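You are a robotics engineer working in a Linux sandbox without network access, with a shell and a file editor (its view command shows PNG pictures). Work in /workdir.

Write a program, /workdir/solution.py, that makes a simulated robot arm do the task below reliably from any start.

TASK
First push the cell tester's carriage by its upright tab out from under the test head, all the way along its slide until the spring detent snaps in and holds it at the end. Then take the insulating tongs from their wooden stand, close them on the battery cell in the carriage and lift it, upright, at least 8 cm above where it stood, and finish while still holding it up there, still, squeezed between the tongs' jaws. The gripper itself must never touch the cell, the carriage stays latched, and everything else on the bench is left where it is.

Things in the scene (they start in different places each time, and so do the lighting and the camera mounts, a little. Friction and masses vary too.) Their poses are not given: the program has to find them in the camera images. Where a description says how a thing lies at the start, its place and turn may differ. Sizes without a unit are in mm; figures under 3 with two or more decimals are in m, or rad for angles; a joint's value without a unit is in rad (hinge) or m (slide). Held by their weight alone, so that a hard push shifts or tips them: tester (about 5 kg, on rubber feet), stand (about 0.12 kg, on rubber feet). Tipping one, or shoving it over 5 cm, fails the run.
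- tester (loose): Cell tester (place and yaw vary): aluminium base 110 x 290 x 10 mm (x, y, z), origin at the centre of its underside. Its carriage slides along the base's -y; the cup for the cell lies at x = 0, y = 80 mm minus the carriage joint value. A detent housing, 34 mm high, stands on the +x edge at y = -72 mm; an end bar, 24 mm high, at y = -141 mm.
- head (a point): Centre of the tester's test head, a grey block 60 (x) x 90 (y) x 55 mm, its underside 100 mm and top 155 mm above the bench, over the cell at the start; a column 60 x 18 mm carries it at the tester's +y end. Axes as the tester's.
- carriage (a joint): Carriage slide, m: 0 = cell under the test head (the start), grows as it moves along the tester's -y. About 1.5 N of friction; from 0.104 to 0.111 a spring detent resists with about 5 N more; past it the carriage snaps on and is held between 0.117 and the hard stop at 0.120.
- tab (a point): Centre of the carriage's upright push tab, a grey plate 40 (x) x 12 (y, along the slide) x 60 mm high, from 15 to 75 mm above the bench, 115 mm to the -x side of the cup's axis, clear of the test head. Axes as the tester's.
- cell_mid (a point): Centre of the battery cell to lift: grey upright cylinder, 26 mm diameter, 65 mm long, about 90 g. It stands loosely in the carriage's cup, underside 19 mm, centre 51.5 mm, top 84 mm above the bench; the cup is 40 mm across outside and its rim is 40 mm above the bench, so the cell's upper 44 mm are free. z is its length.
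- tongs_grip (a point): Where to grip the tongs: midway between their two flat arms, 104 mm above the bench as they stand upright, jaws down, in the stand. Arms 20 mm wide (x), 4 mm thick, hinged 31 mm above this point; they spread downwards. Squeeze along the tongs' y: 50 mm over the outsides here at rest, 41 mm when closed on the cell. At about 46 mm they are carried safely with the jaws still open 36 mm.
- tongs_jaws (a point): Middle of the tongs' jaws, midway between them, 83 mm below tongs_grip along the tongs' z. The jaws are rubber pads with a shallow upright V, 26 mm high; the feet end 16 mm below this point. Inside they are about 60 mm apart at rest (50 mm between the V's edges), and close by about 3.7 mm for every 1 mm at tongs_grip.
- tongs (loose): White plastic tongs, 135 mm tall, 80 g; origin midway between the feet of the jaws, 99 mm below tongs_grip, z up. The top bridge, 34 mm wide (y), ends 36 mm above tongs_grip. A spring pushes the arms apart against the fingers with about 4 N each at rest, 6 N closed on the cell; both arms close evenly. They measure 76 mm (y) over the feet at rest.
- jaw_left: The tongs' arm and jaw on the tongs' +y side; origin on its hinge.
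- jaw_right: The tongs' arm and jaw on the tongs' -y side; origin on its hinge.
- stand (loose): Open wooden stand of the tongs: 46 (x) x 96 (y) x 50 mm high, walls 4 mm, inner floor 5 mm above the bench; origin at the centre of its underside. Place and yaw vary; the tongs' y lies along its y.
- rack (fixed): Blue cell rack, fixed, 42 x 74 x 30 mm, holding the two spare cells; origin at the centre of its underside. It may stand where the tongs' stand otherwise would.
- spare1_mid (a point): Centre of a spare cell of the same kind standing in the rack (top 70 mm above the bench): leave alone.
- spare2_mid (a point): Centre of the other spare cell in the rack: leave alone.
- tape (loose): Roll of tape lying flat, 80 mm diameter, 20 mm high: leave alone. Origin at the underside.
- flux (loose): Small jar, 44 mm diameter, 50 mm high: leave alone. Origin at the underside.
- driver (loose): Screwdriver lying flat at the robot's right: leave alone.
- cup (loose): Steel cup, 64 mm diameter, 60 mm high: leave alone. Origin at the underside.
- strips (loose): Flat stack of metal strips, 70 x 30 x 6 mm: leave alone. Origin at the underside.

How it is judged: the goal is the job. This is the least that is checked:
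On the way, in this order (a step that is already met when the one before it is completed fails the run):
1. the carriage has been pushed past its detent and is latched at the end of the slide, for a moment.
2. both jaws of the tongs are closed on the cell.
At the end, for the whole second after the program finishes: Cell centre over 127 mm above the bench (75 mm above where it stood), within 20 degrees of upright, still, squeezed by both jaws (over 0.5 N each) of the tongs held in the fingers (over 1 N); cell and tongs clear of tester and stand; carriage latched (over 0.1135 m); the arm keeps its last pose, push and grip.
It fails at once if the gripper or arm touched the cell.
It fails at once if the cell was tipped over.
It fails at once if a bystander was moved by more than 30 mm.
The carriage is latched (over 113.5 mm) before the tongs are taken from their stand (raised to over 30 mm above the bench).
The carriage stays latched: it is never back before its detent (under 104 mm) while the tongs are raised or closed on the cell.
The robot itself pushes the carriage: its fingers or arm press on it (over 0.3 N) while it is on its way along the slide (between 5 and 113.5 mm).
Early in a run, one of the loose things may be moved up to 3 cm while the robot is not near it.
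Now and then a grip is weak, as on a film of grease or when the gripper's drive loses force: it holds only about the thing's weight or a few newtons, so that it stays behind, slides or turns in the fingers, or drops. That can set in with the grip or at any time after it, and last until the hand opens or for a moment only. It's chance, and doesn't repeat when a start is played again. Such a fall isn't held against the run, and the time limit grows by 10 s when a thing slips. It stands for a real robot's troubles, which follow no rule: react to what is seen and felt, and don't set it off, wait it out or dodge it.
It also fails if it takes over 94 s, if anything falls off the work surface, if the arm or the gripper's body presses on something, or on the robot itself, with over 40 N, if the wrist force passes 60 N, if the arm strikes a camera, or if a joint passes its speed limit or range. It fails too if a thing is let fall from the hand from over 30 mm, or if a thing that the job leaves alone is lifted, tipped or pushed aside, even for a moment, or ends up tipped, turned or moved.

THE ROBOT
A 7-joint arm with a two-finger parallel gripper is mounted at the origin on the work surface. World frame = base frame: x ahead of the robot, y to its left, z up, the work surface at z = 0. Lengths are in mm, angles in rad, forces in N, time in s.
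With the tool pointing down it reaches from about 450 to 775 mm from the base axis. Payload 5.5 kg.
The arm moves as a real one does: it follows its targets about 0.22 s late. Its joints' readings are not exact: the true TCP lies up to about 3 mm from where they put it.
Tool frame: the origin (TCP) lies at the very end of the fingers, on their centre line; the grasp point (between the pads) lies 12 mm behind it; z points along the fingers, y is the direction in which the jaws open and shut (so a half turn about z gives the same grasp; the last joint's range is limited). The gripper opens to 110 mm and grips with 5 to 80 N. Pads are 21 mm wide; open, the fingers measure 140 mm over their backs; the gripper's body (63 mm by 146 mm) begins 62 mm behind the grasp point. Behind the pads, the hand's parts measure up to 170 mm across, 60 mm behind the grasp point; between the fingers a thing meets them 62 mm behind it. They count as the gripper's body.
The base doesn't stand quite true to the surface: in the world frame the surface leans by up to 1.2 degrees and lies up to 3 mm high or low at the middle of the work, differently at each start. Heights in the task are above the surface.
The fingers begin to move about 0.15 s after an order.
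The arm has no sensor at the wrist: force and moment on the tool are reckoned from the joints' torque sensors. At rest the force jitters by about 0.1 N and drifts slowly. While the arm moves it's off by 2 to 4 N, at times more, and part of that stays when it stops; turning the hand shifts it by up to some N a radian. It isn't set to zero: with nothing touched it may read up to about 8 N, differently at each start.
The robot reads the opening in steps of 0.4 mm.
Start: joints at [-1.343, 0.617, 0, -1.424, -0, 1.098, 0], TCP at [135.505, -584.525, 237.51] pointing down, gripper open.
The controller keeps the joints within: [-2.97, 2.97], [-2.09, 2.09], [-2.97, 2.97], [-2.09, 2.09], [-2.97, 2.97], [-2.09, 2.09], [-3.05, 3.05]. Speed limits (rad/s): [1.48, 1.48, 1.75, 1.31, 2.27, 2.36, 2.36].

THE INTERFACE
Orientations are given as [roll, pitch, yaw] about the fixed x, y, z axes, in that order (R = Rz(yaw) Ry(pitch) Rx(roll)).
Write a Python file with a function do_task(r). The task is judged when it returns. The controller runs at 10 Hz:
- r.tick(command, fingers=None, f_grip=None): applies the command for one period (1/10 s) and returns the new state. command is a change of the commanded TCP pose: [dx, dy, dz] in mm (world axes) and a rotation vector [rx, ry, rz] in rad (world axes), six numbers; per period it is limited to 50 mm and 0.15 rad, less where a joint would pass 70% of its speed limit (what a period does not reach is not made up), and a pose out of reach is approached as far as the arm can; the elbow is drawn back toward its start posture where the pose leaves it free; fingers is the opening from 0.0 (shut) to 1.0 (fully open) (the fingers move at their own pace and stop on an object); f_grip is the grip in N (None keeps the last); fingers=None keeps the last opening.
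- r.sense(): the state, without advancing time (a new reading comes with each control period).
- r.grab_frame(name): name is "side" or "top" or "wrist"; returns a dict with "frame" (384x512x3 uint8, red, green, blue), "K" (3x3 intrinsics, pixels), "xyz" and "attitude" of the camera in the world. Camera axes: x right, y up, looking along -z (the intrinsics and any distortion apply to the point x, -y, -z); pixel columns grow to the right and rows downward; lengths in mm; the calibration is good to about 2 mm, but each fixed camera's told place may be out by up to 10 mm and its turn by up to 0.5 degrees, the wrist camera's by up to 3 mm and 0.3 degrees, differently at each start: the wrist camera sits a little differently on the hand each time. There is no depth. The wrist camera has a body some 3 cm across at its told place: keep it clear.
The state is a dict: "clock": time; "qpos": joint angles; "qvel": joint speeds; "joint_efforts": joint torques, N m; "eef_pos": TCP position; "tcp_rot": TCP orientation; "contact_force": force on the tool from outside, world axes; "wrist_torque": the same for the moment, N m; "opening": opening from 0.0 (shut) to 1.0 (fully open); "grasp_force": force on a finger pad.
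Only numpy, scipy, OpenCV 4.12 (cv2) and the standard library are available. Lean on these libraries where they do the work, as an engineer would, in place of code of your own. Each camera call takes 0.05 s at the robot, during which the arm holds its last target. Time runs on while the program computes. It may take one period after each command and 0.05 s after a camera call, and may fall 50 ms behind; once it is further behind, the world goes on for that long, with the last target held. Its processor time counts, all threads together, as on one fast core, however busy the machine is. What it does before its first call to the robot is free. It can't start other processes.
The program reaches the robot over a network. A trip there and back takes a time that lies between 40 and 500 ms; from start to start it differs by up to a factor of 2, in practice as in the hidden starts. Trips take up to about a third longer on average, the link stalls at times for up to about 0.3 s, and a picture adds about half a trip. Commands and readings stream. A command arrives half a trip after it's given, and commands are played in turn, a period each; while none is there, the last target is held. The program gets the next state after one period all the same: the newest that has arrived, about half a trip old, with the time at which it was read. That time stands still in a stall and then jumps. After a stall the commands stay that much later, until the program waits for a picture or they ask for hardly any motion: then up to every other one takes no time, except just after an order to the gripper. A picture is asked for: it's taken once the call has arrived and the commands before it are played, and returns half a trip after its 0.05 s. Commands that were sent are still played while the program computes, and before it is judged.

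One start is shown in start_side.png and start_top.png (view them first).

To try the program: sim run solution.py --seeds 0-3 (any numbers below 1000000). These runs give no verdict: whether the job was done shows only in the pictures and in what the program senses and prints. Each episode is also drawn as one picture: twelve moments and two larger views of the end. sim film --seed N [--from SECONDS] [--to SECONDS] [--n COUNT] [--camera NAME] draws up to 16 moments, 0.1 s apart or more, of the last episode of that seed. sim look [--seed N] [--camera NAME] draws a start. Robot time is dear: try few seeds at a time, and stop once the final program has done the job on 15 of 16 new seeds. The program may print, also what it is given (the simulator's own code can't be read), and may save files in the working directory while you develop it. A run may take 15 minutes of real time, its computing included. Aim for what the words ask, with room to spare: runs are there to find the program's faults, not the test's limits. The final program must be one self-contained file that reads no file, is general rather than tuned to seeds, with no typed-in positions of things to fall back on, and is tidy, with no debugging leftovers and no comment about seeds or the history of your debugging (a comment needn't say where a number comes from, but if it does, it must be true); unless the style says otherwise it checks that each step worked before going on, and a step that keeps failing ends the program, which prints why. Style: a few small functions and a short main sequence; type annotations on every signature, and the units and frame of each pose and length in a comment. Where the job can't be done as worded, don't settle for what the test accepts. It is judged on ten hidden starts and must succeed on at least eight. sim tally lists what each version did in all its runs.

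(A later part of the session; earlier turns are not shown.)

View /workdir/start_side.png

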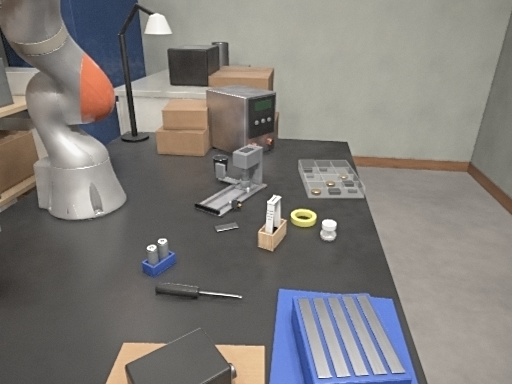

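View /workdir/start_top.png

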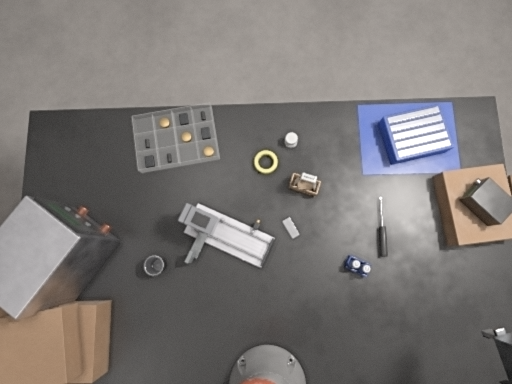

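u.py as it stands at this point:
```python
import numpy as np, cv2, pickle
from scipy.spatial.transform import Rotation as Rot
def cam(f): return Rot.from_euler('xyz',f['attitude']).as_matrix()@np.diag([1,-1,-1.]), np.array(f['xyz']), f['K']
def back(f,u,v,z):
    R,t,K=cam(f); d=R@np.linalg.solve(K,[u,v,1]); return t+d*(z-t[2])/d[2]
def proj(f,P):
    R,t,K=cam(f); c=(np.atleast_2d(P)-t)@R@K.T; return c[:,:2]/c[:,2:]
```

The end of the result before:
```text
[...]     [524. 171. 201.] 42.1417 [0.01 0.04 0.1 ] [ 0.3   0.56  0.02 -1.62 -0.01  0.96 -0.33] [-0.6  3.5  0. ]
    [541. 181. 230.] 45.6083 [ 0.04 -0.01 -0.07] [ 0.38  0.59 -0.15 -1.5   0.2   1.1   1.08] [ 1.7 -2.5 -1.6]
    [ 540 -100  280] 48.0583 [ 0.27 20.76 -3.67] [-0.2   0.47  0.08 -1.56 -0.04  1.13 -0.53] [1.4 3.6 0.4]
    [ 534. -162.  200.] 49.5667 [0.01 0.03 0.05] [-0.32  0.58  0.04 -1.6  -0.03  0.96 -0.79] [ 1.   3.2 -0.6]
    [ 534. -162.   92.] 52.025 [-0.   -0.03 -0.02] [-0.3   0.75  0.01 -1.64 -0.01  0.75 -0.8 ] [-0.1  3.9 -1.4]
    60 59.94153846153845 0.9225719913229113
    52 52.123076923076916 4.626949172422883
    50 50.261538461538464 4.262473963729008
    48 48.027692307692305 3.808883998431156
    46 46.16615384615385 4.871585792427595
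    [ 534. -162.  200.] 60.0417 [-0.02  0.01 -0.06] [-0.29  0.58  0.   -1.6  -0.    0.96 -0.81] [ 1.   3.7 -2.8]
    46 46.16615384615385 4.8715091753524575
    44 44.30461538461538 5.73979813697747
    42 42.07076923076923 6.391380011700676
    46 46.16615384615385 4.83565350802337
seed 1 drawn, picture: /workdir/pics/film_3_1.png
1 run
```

```bash
cd /workdir; cat >> u.py <<'E'
def mont(ims,cols=2,sc=2,name='m.png'):
    ims=[cv2.resize(i[...,::-1],None,fx=sc,fy=sc,interpolation=cv2.INTER_CUBIC) if sc!=1 else i[...,::-1] for i in ims]
    while len(ims)%cols: ims.append(ims[0]*0)
    cv2.imwrite(name,np.vstack([np.hstack(ims[i:i+cols]) for i in range(0,len(ims),cols)]))
E
python3 -c "
from u import *
o,l=pickle.load(open('data/ex1.pkl','rb'));print(len(o))
F=[x[1]['frame'] for x in o]
mont(F[:4],name='m1.png');mont(F[4:8],name='m2.png');mont(F[9:13],name='m3.png');mont([F[i] for i in (13,14,15,16)],name='m4.png');mont([F[i] for i in (17,18,20,21)],name='m5.png')"
```

View /workdir/m1.png

View /workdir/m2.png

View /workdir/m3.png

View /workdir/m4.png

```text
22
```

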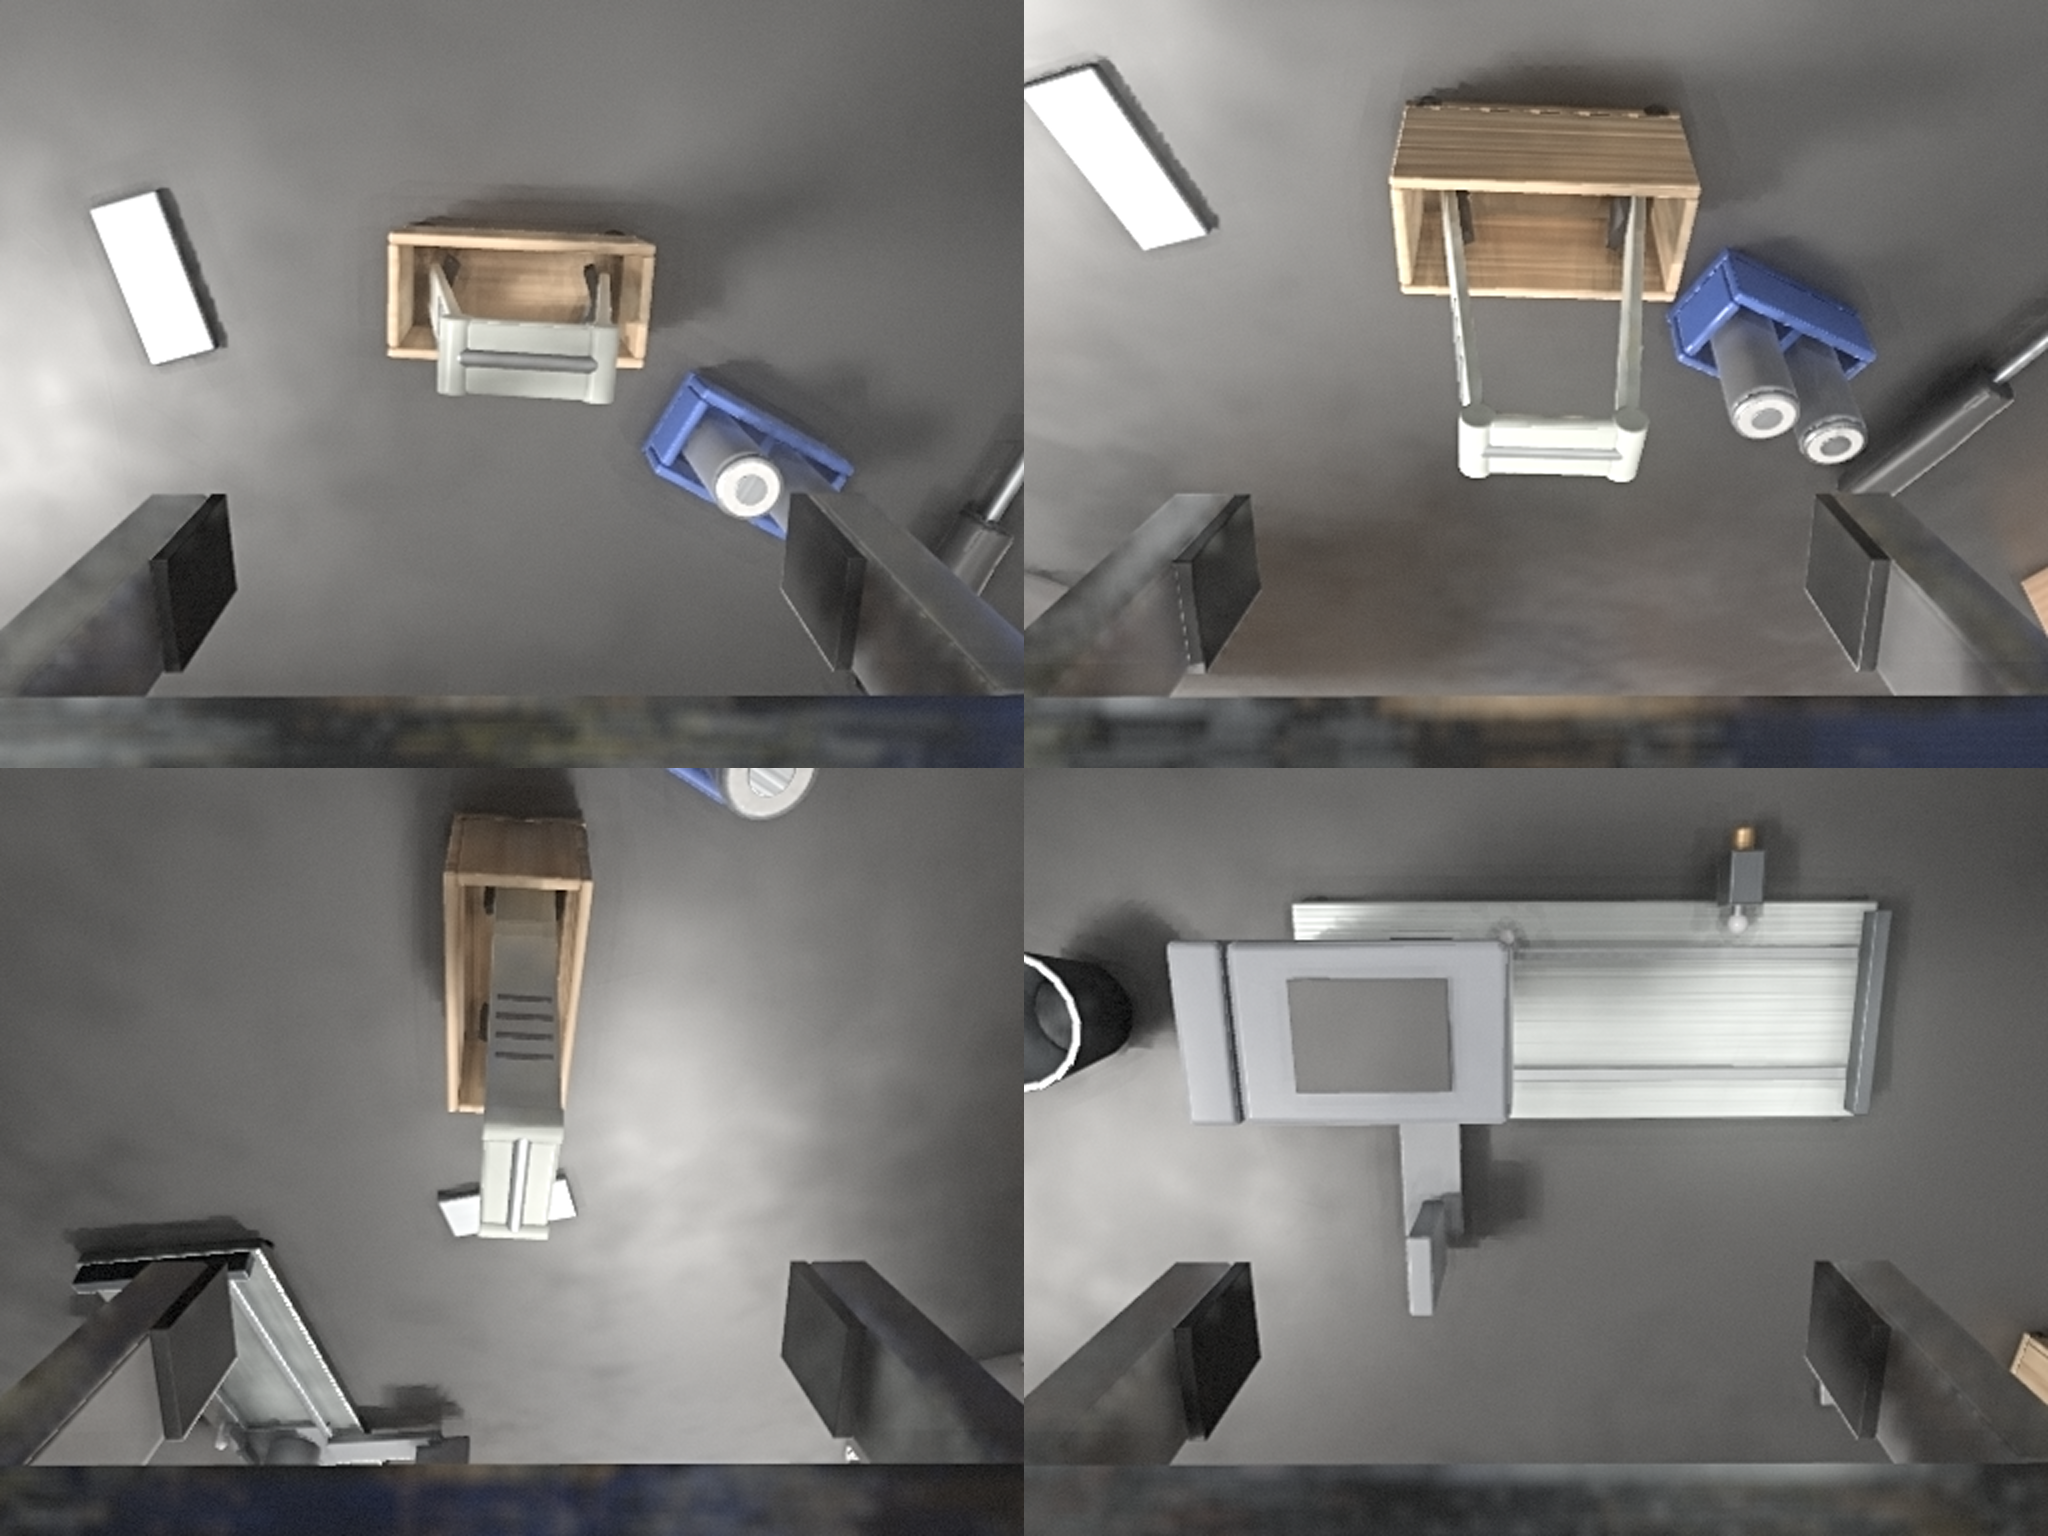

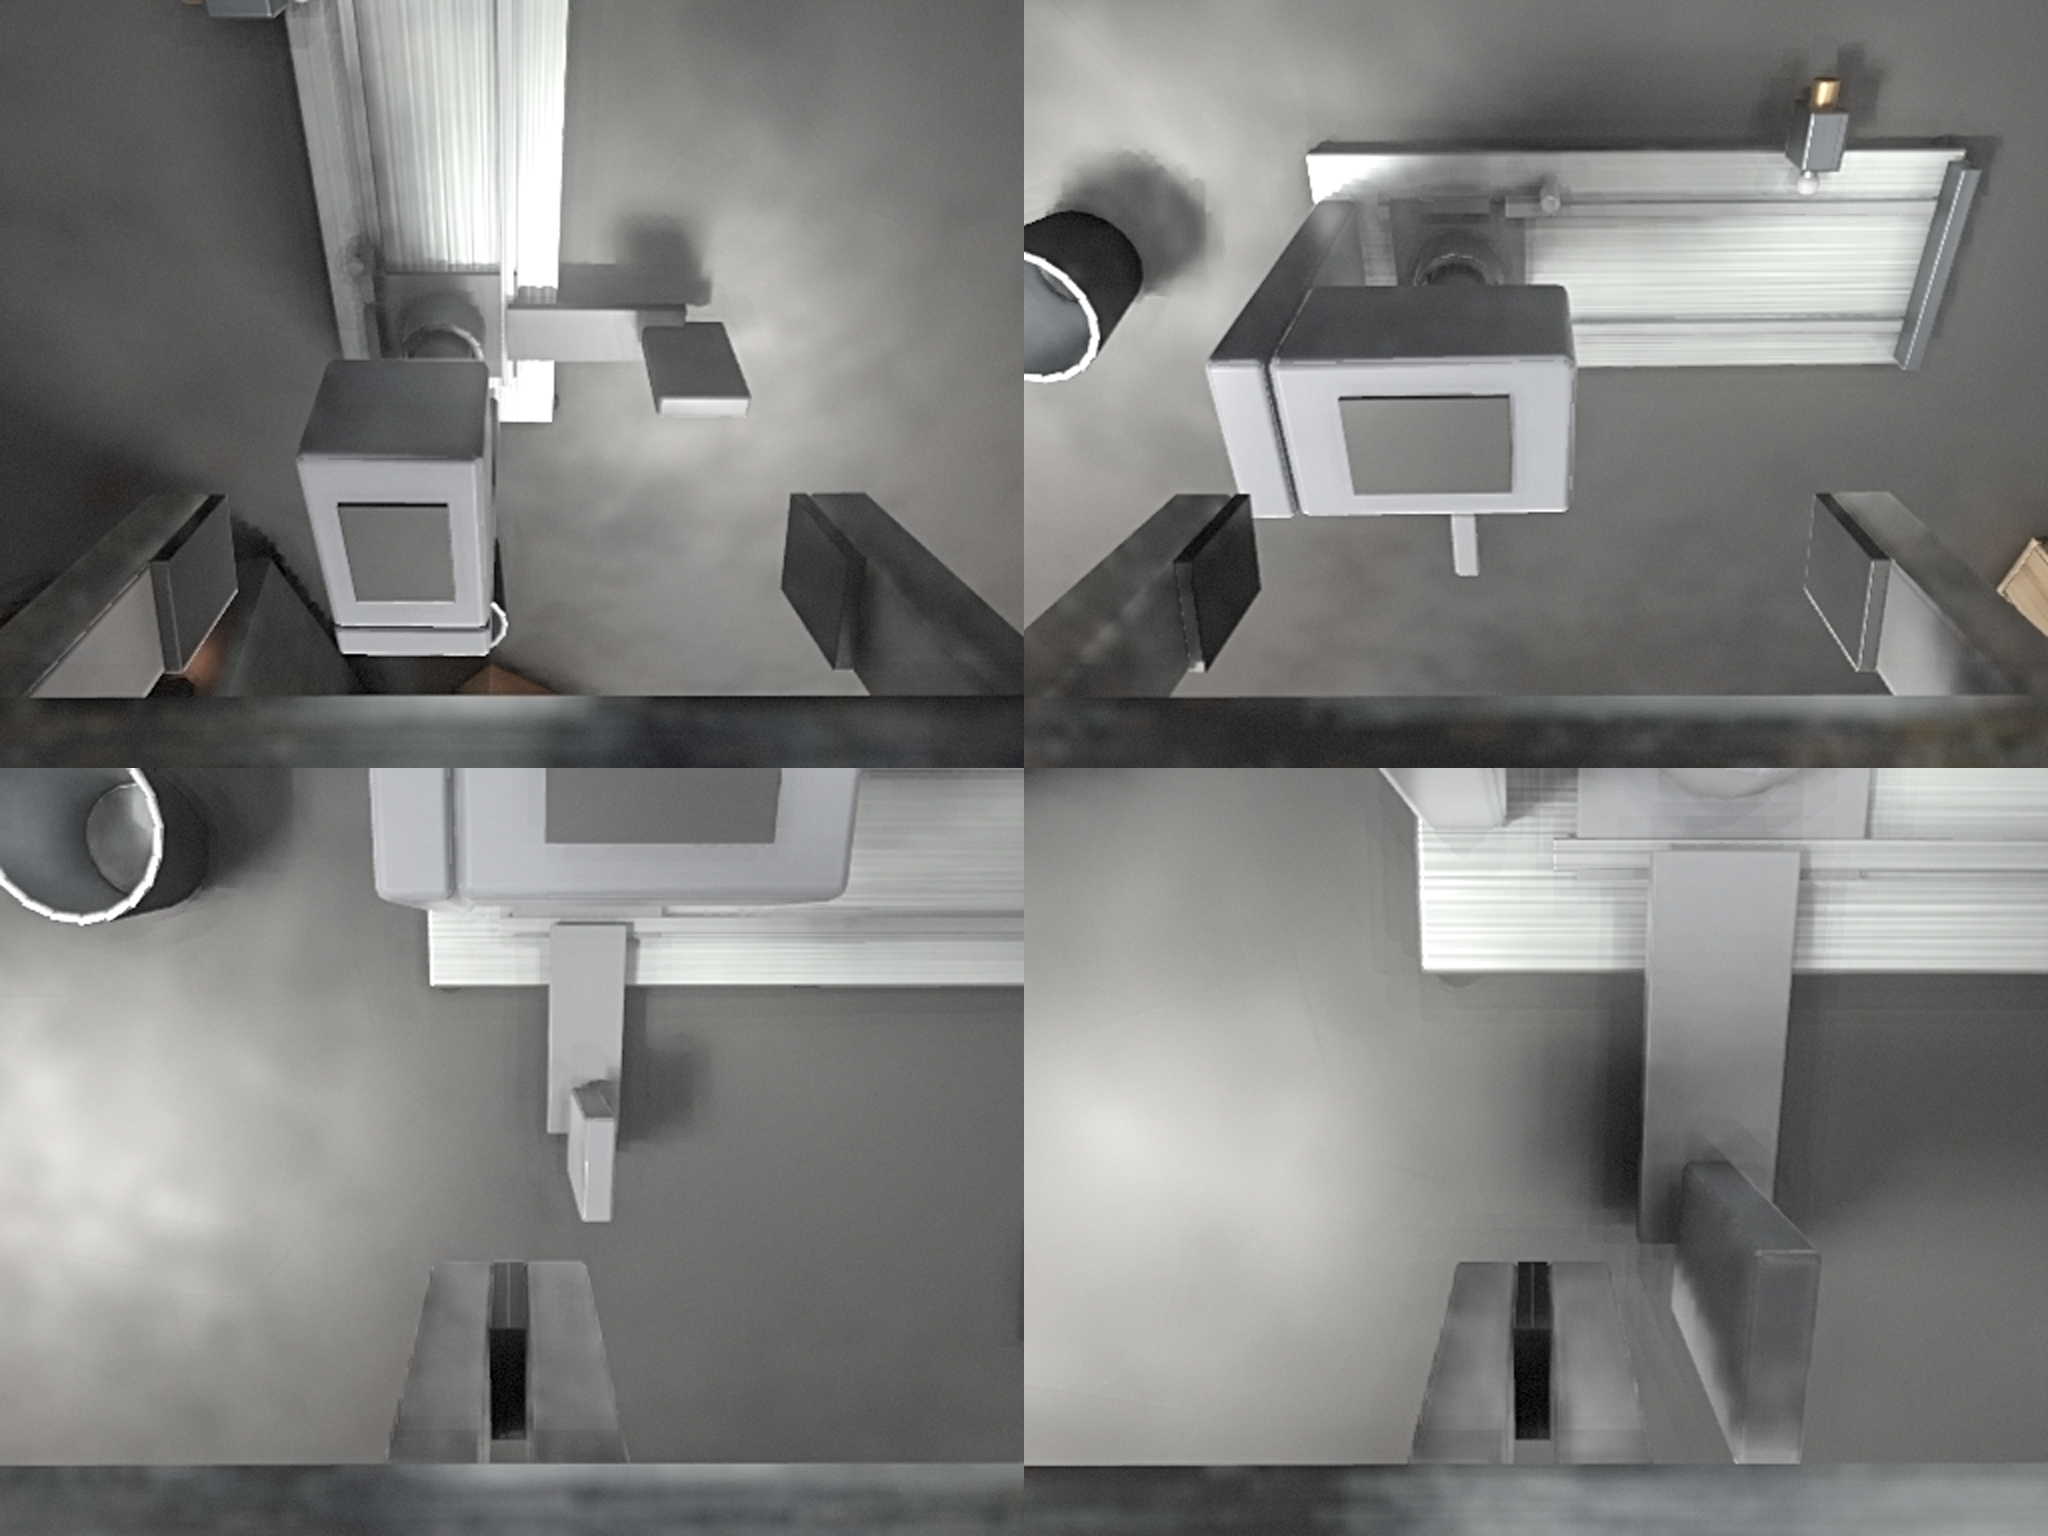

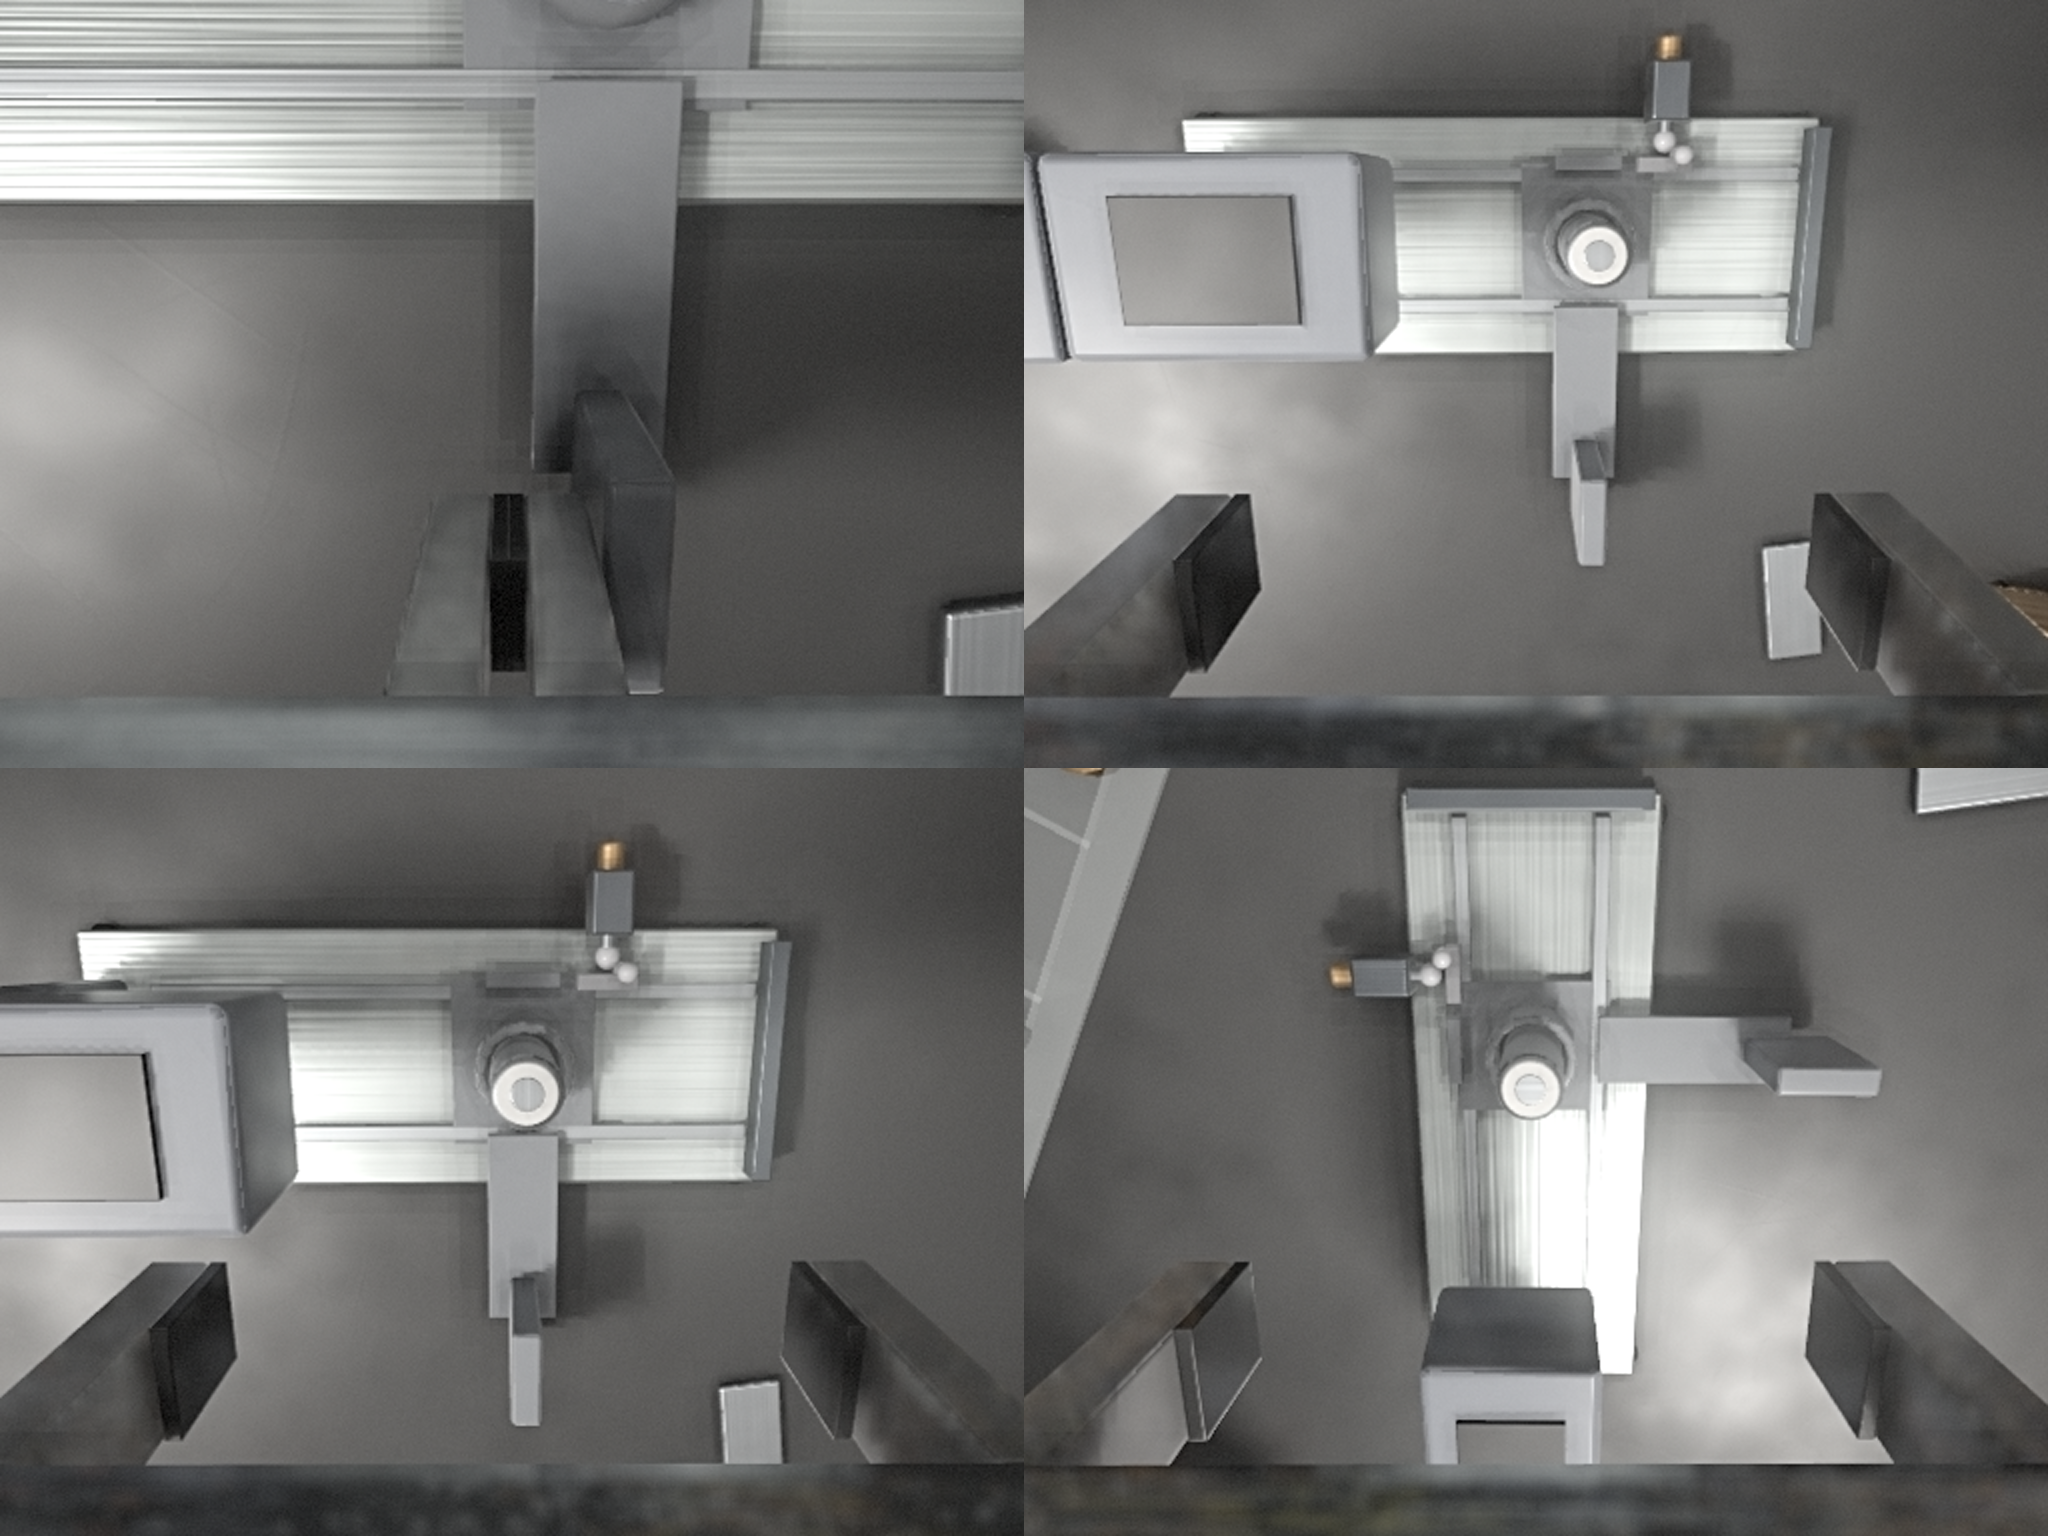

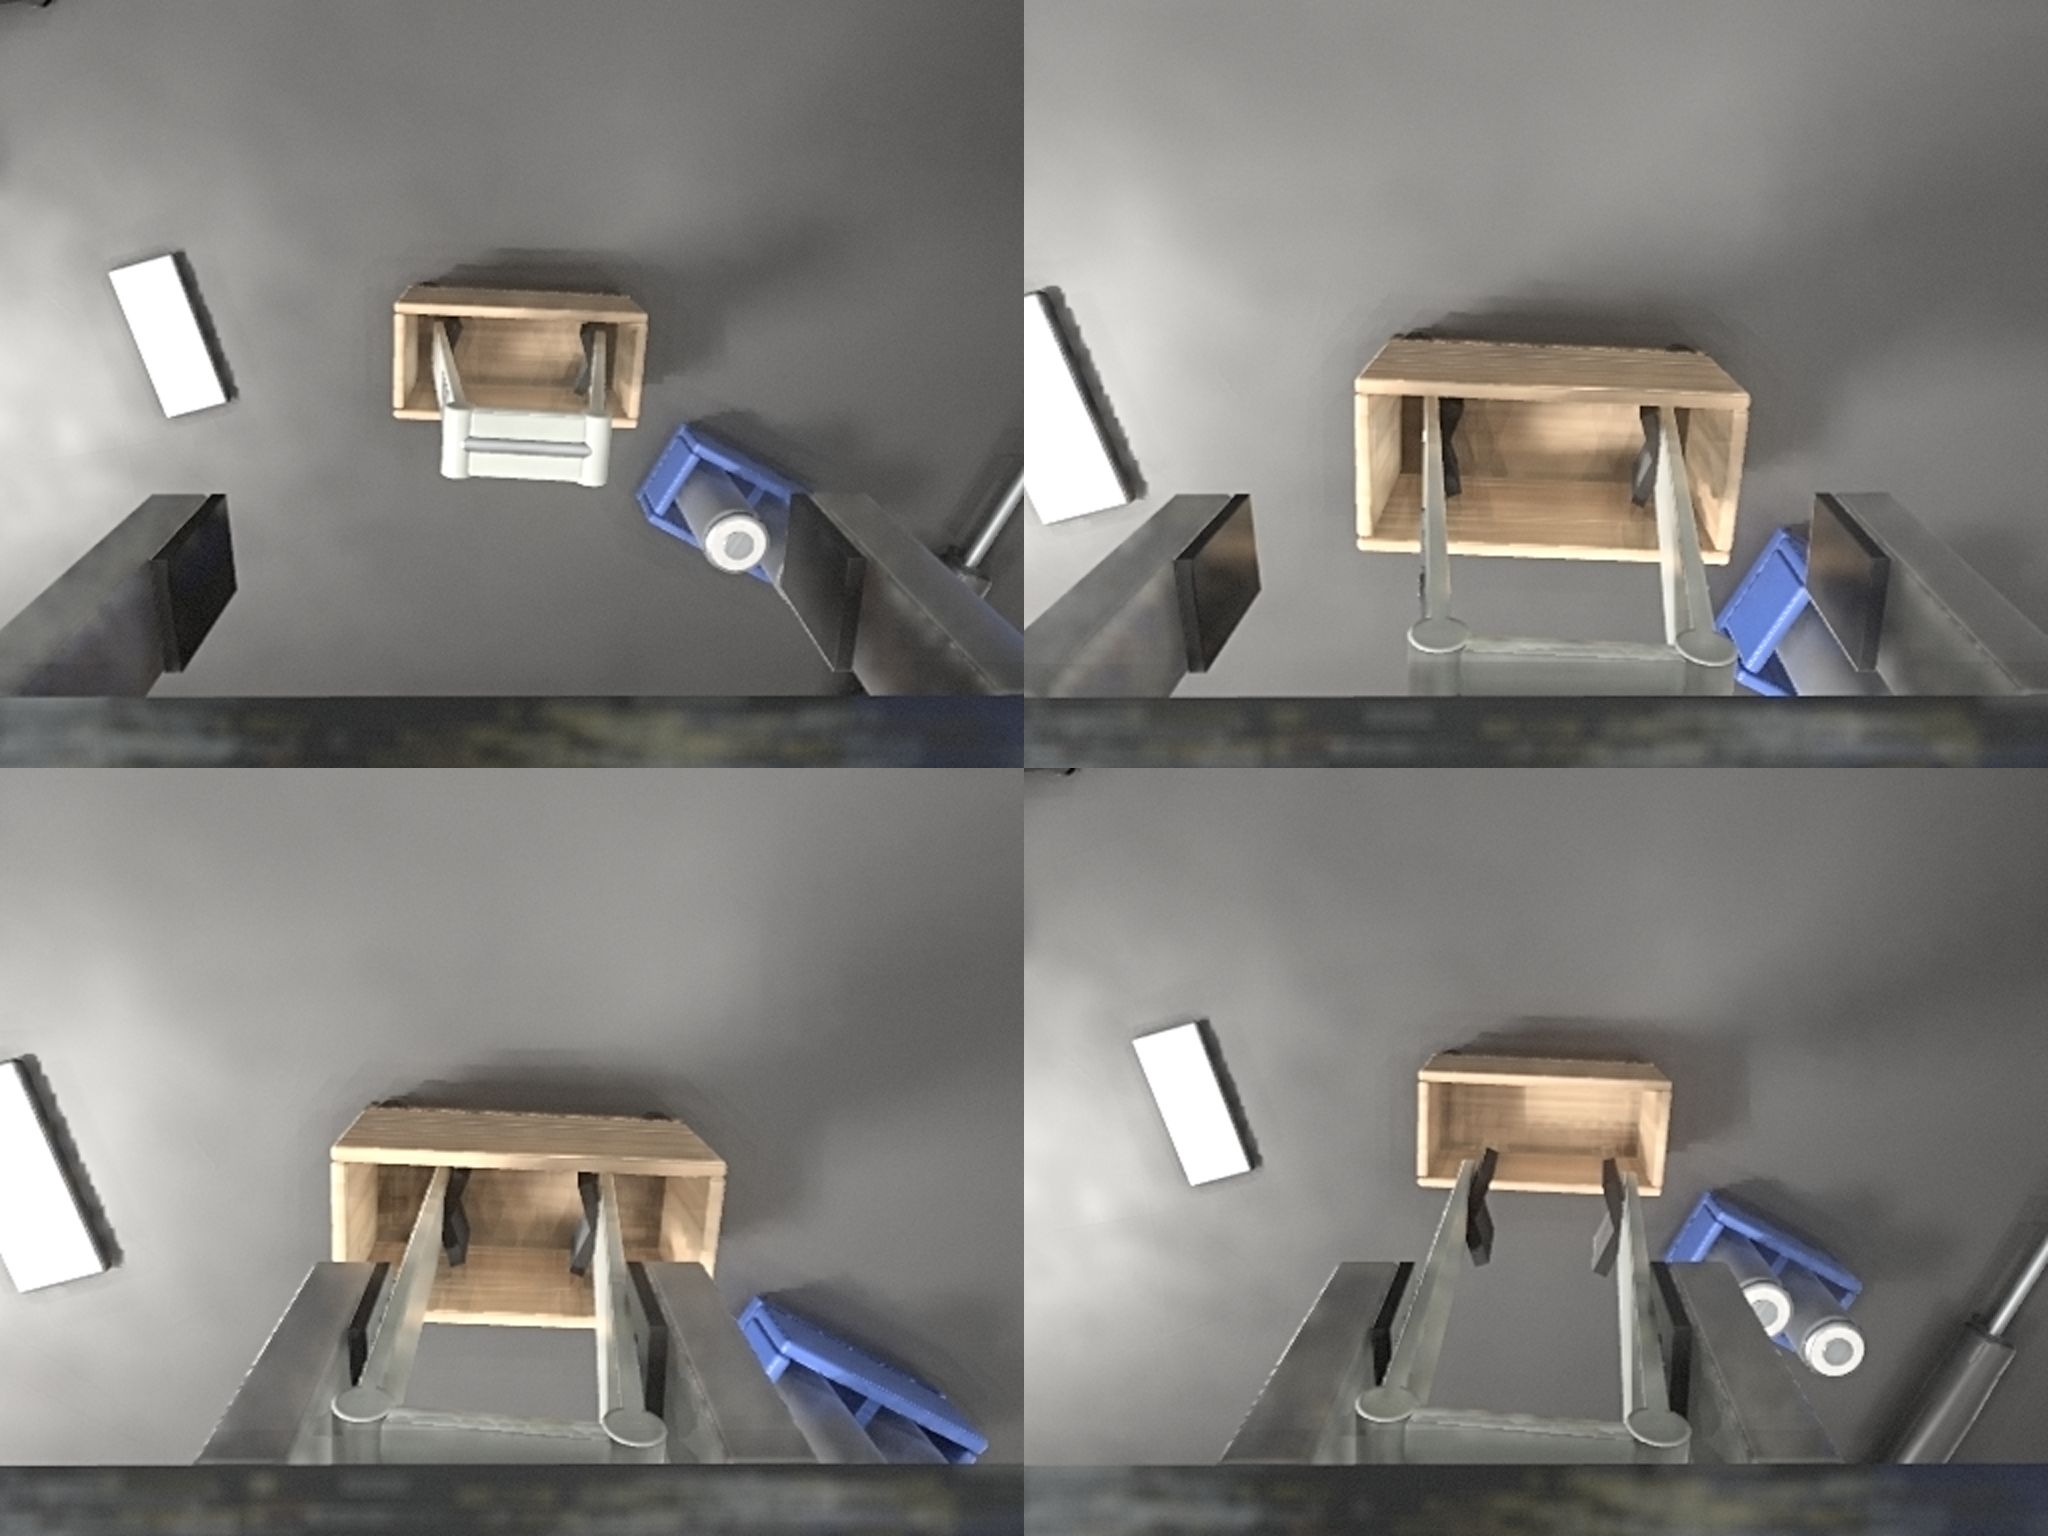

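```bash
cd /workdir; cat > meas.py <<'E'
from u import *
import sys
o,l=pickle.load(open('data/ex1.pkl','rb'))
def crop(i,x0,y0,x1,y1,sc):
    im=cv2.resize(o[i][1]['frame'][y0:y1,x0:x1,::-1],None,fx=sc,fy=sc,interpolation=cv2.INTER_CUBIC)
    im=(255*(im/255.)**.8).astype(np.uint8)
    for x in range((x0+9)//10*10,x1,10):
        cv2.line(im,(int((x-x0+.5)*sc),0),(int((x-x0+.5)*sc),8),(0,0,255)); cv2.putText(im,str(x),(int((x-x0)*sc)-10,20),0,.4,(0,0,255))
    for y in range((y0+9)//10*10,y1,10):
        cv2.line(im,(0,int((y-y0+.5)*sc)),(8,int((y-y0+.5)*sc)),(0,0,255)); cv2.putText(im,str(y),(10,int((y-y0+.5)*sc)+4),0,.4,(0,0,255))
    return im
cv2.imwrite('m1.png',np.vstack([np.hstack([crop(1,180,80,350,250,6),crop(0,180,80,350,250,6)]),np.hstack([crop(16,160,182,350,352,6)[:,:1020],crop(21,170,182,340,352,6)])]))
E
python3 meas.py; (for s in $(seq 7 46); do sim look --seed $s --camera top; done) | tail -1
```

View /workdir/m1.png

```text
picture: /workdir/pics/look_47.png
```

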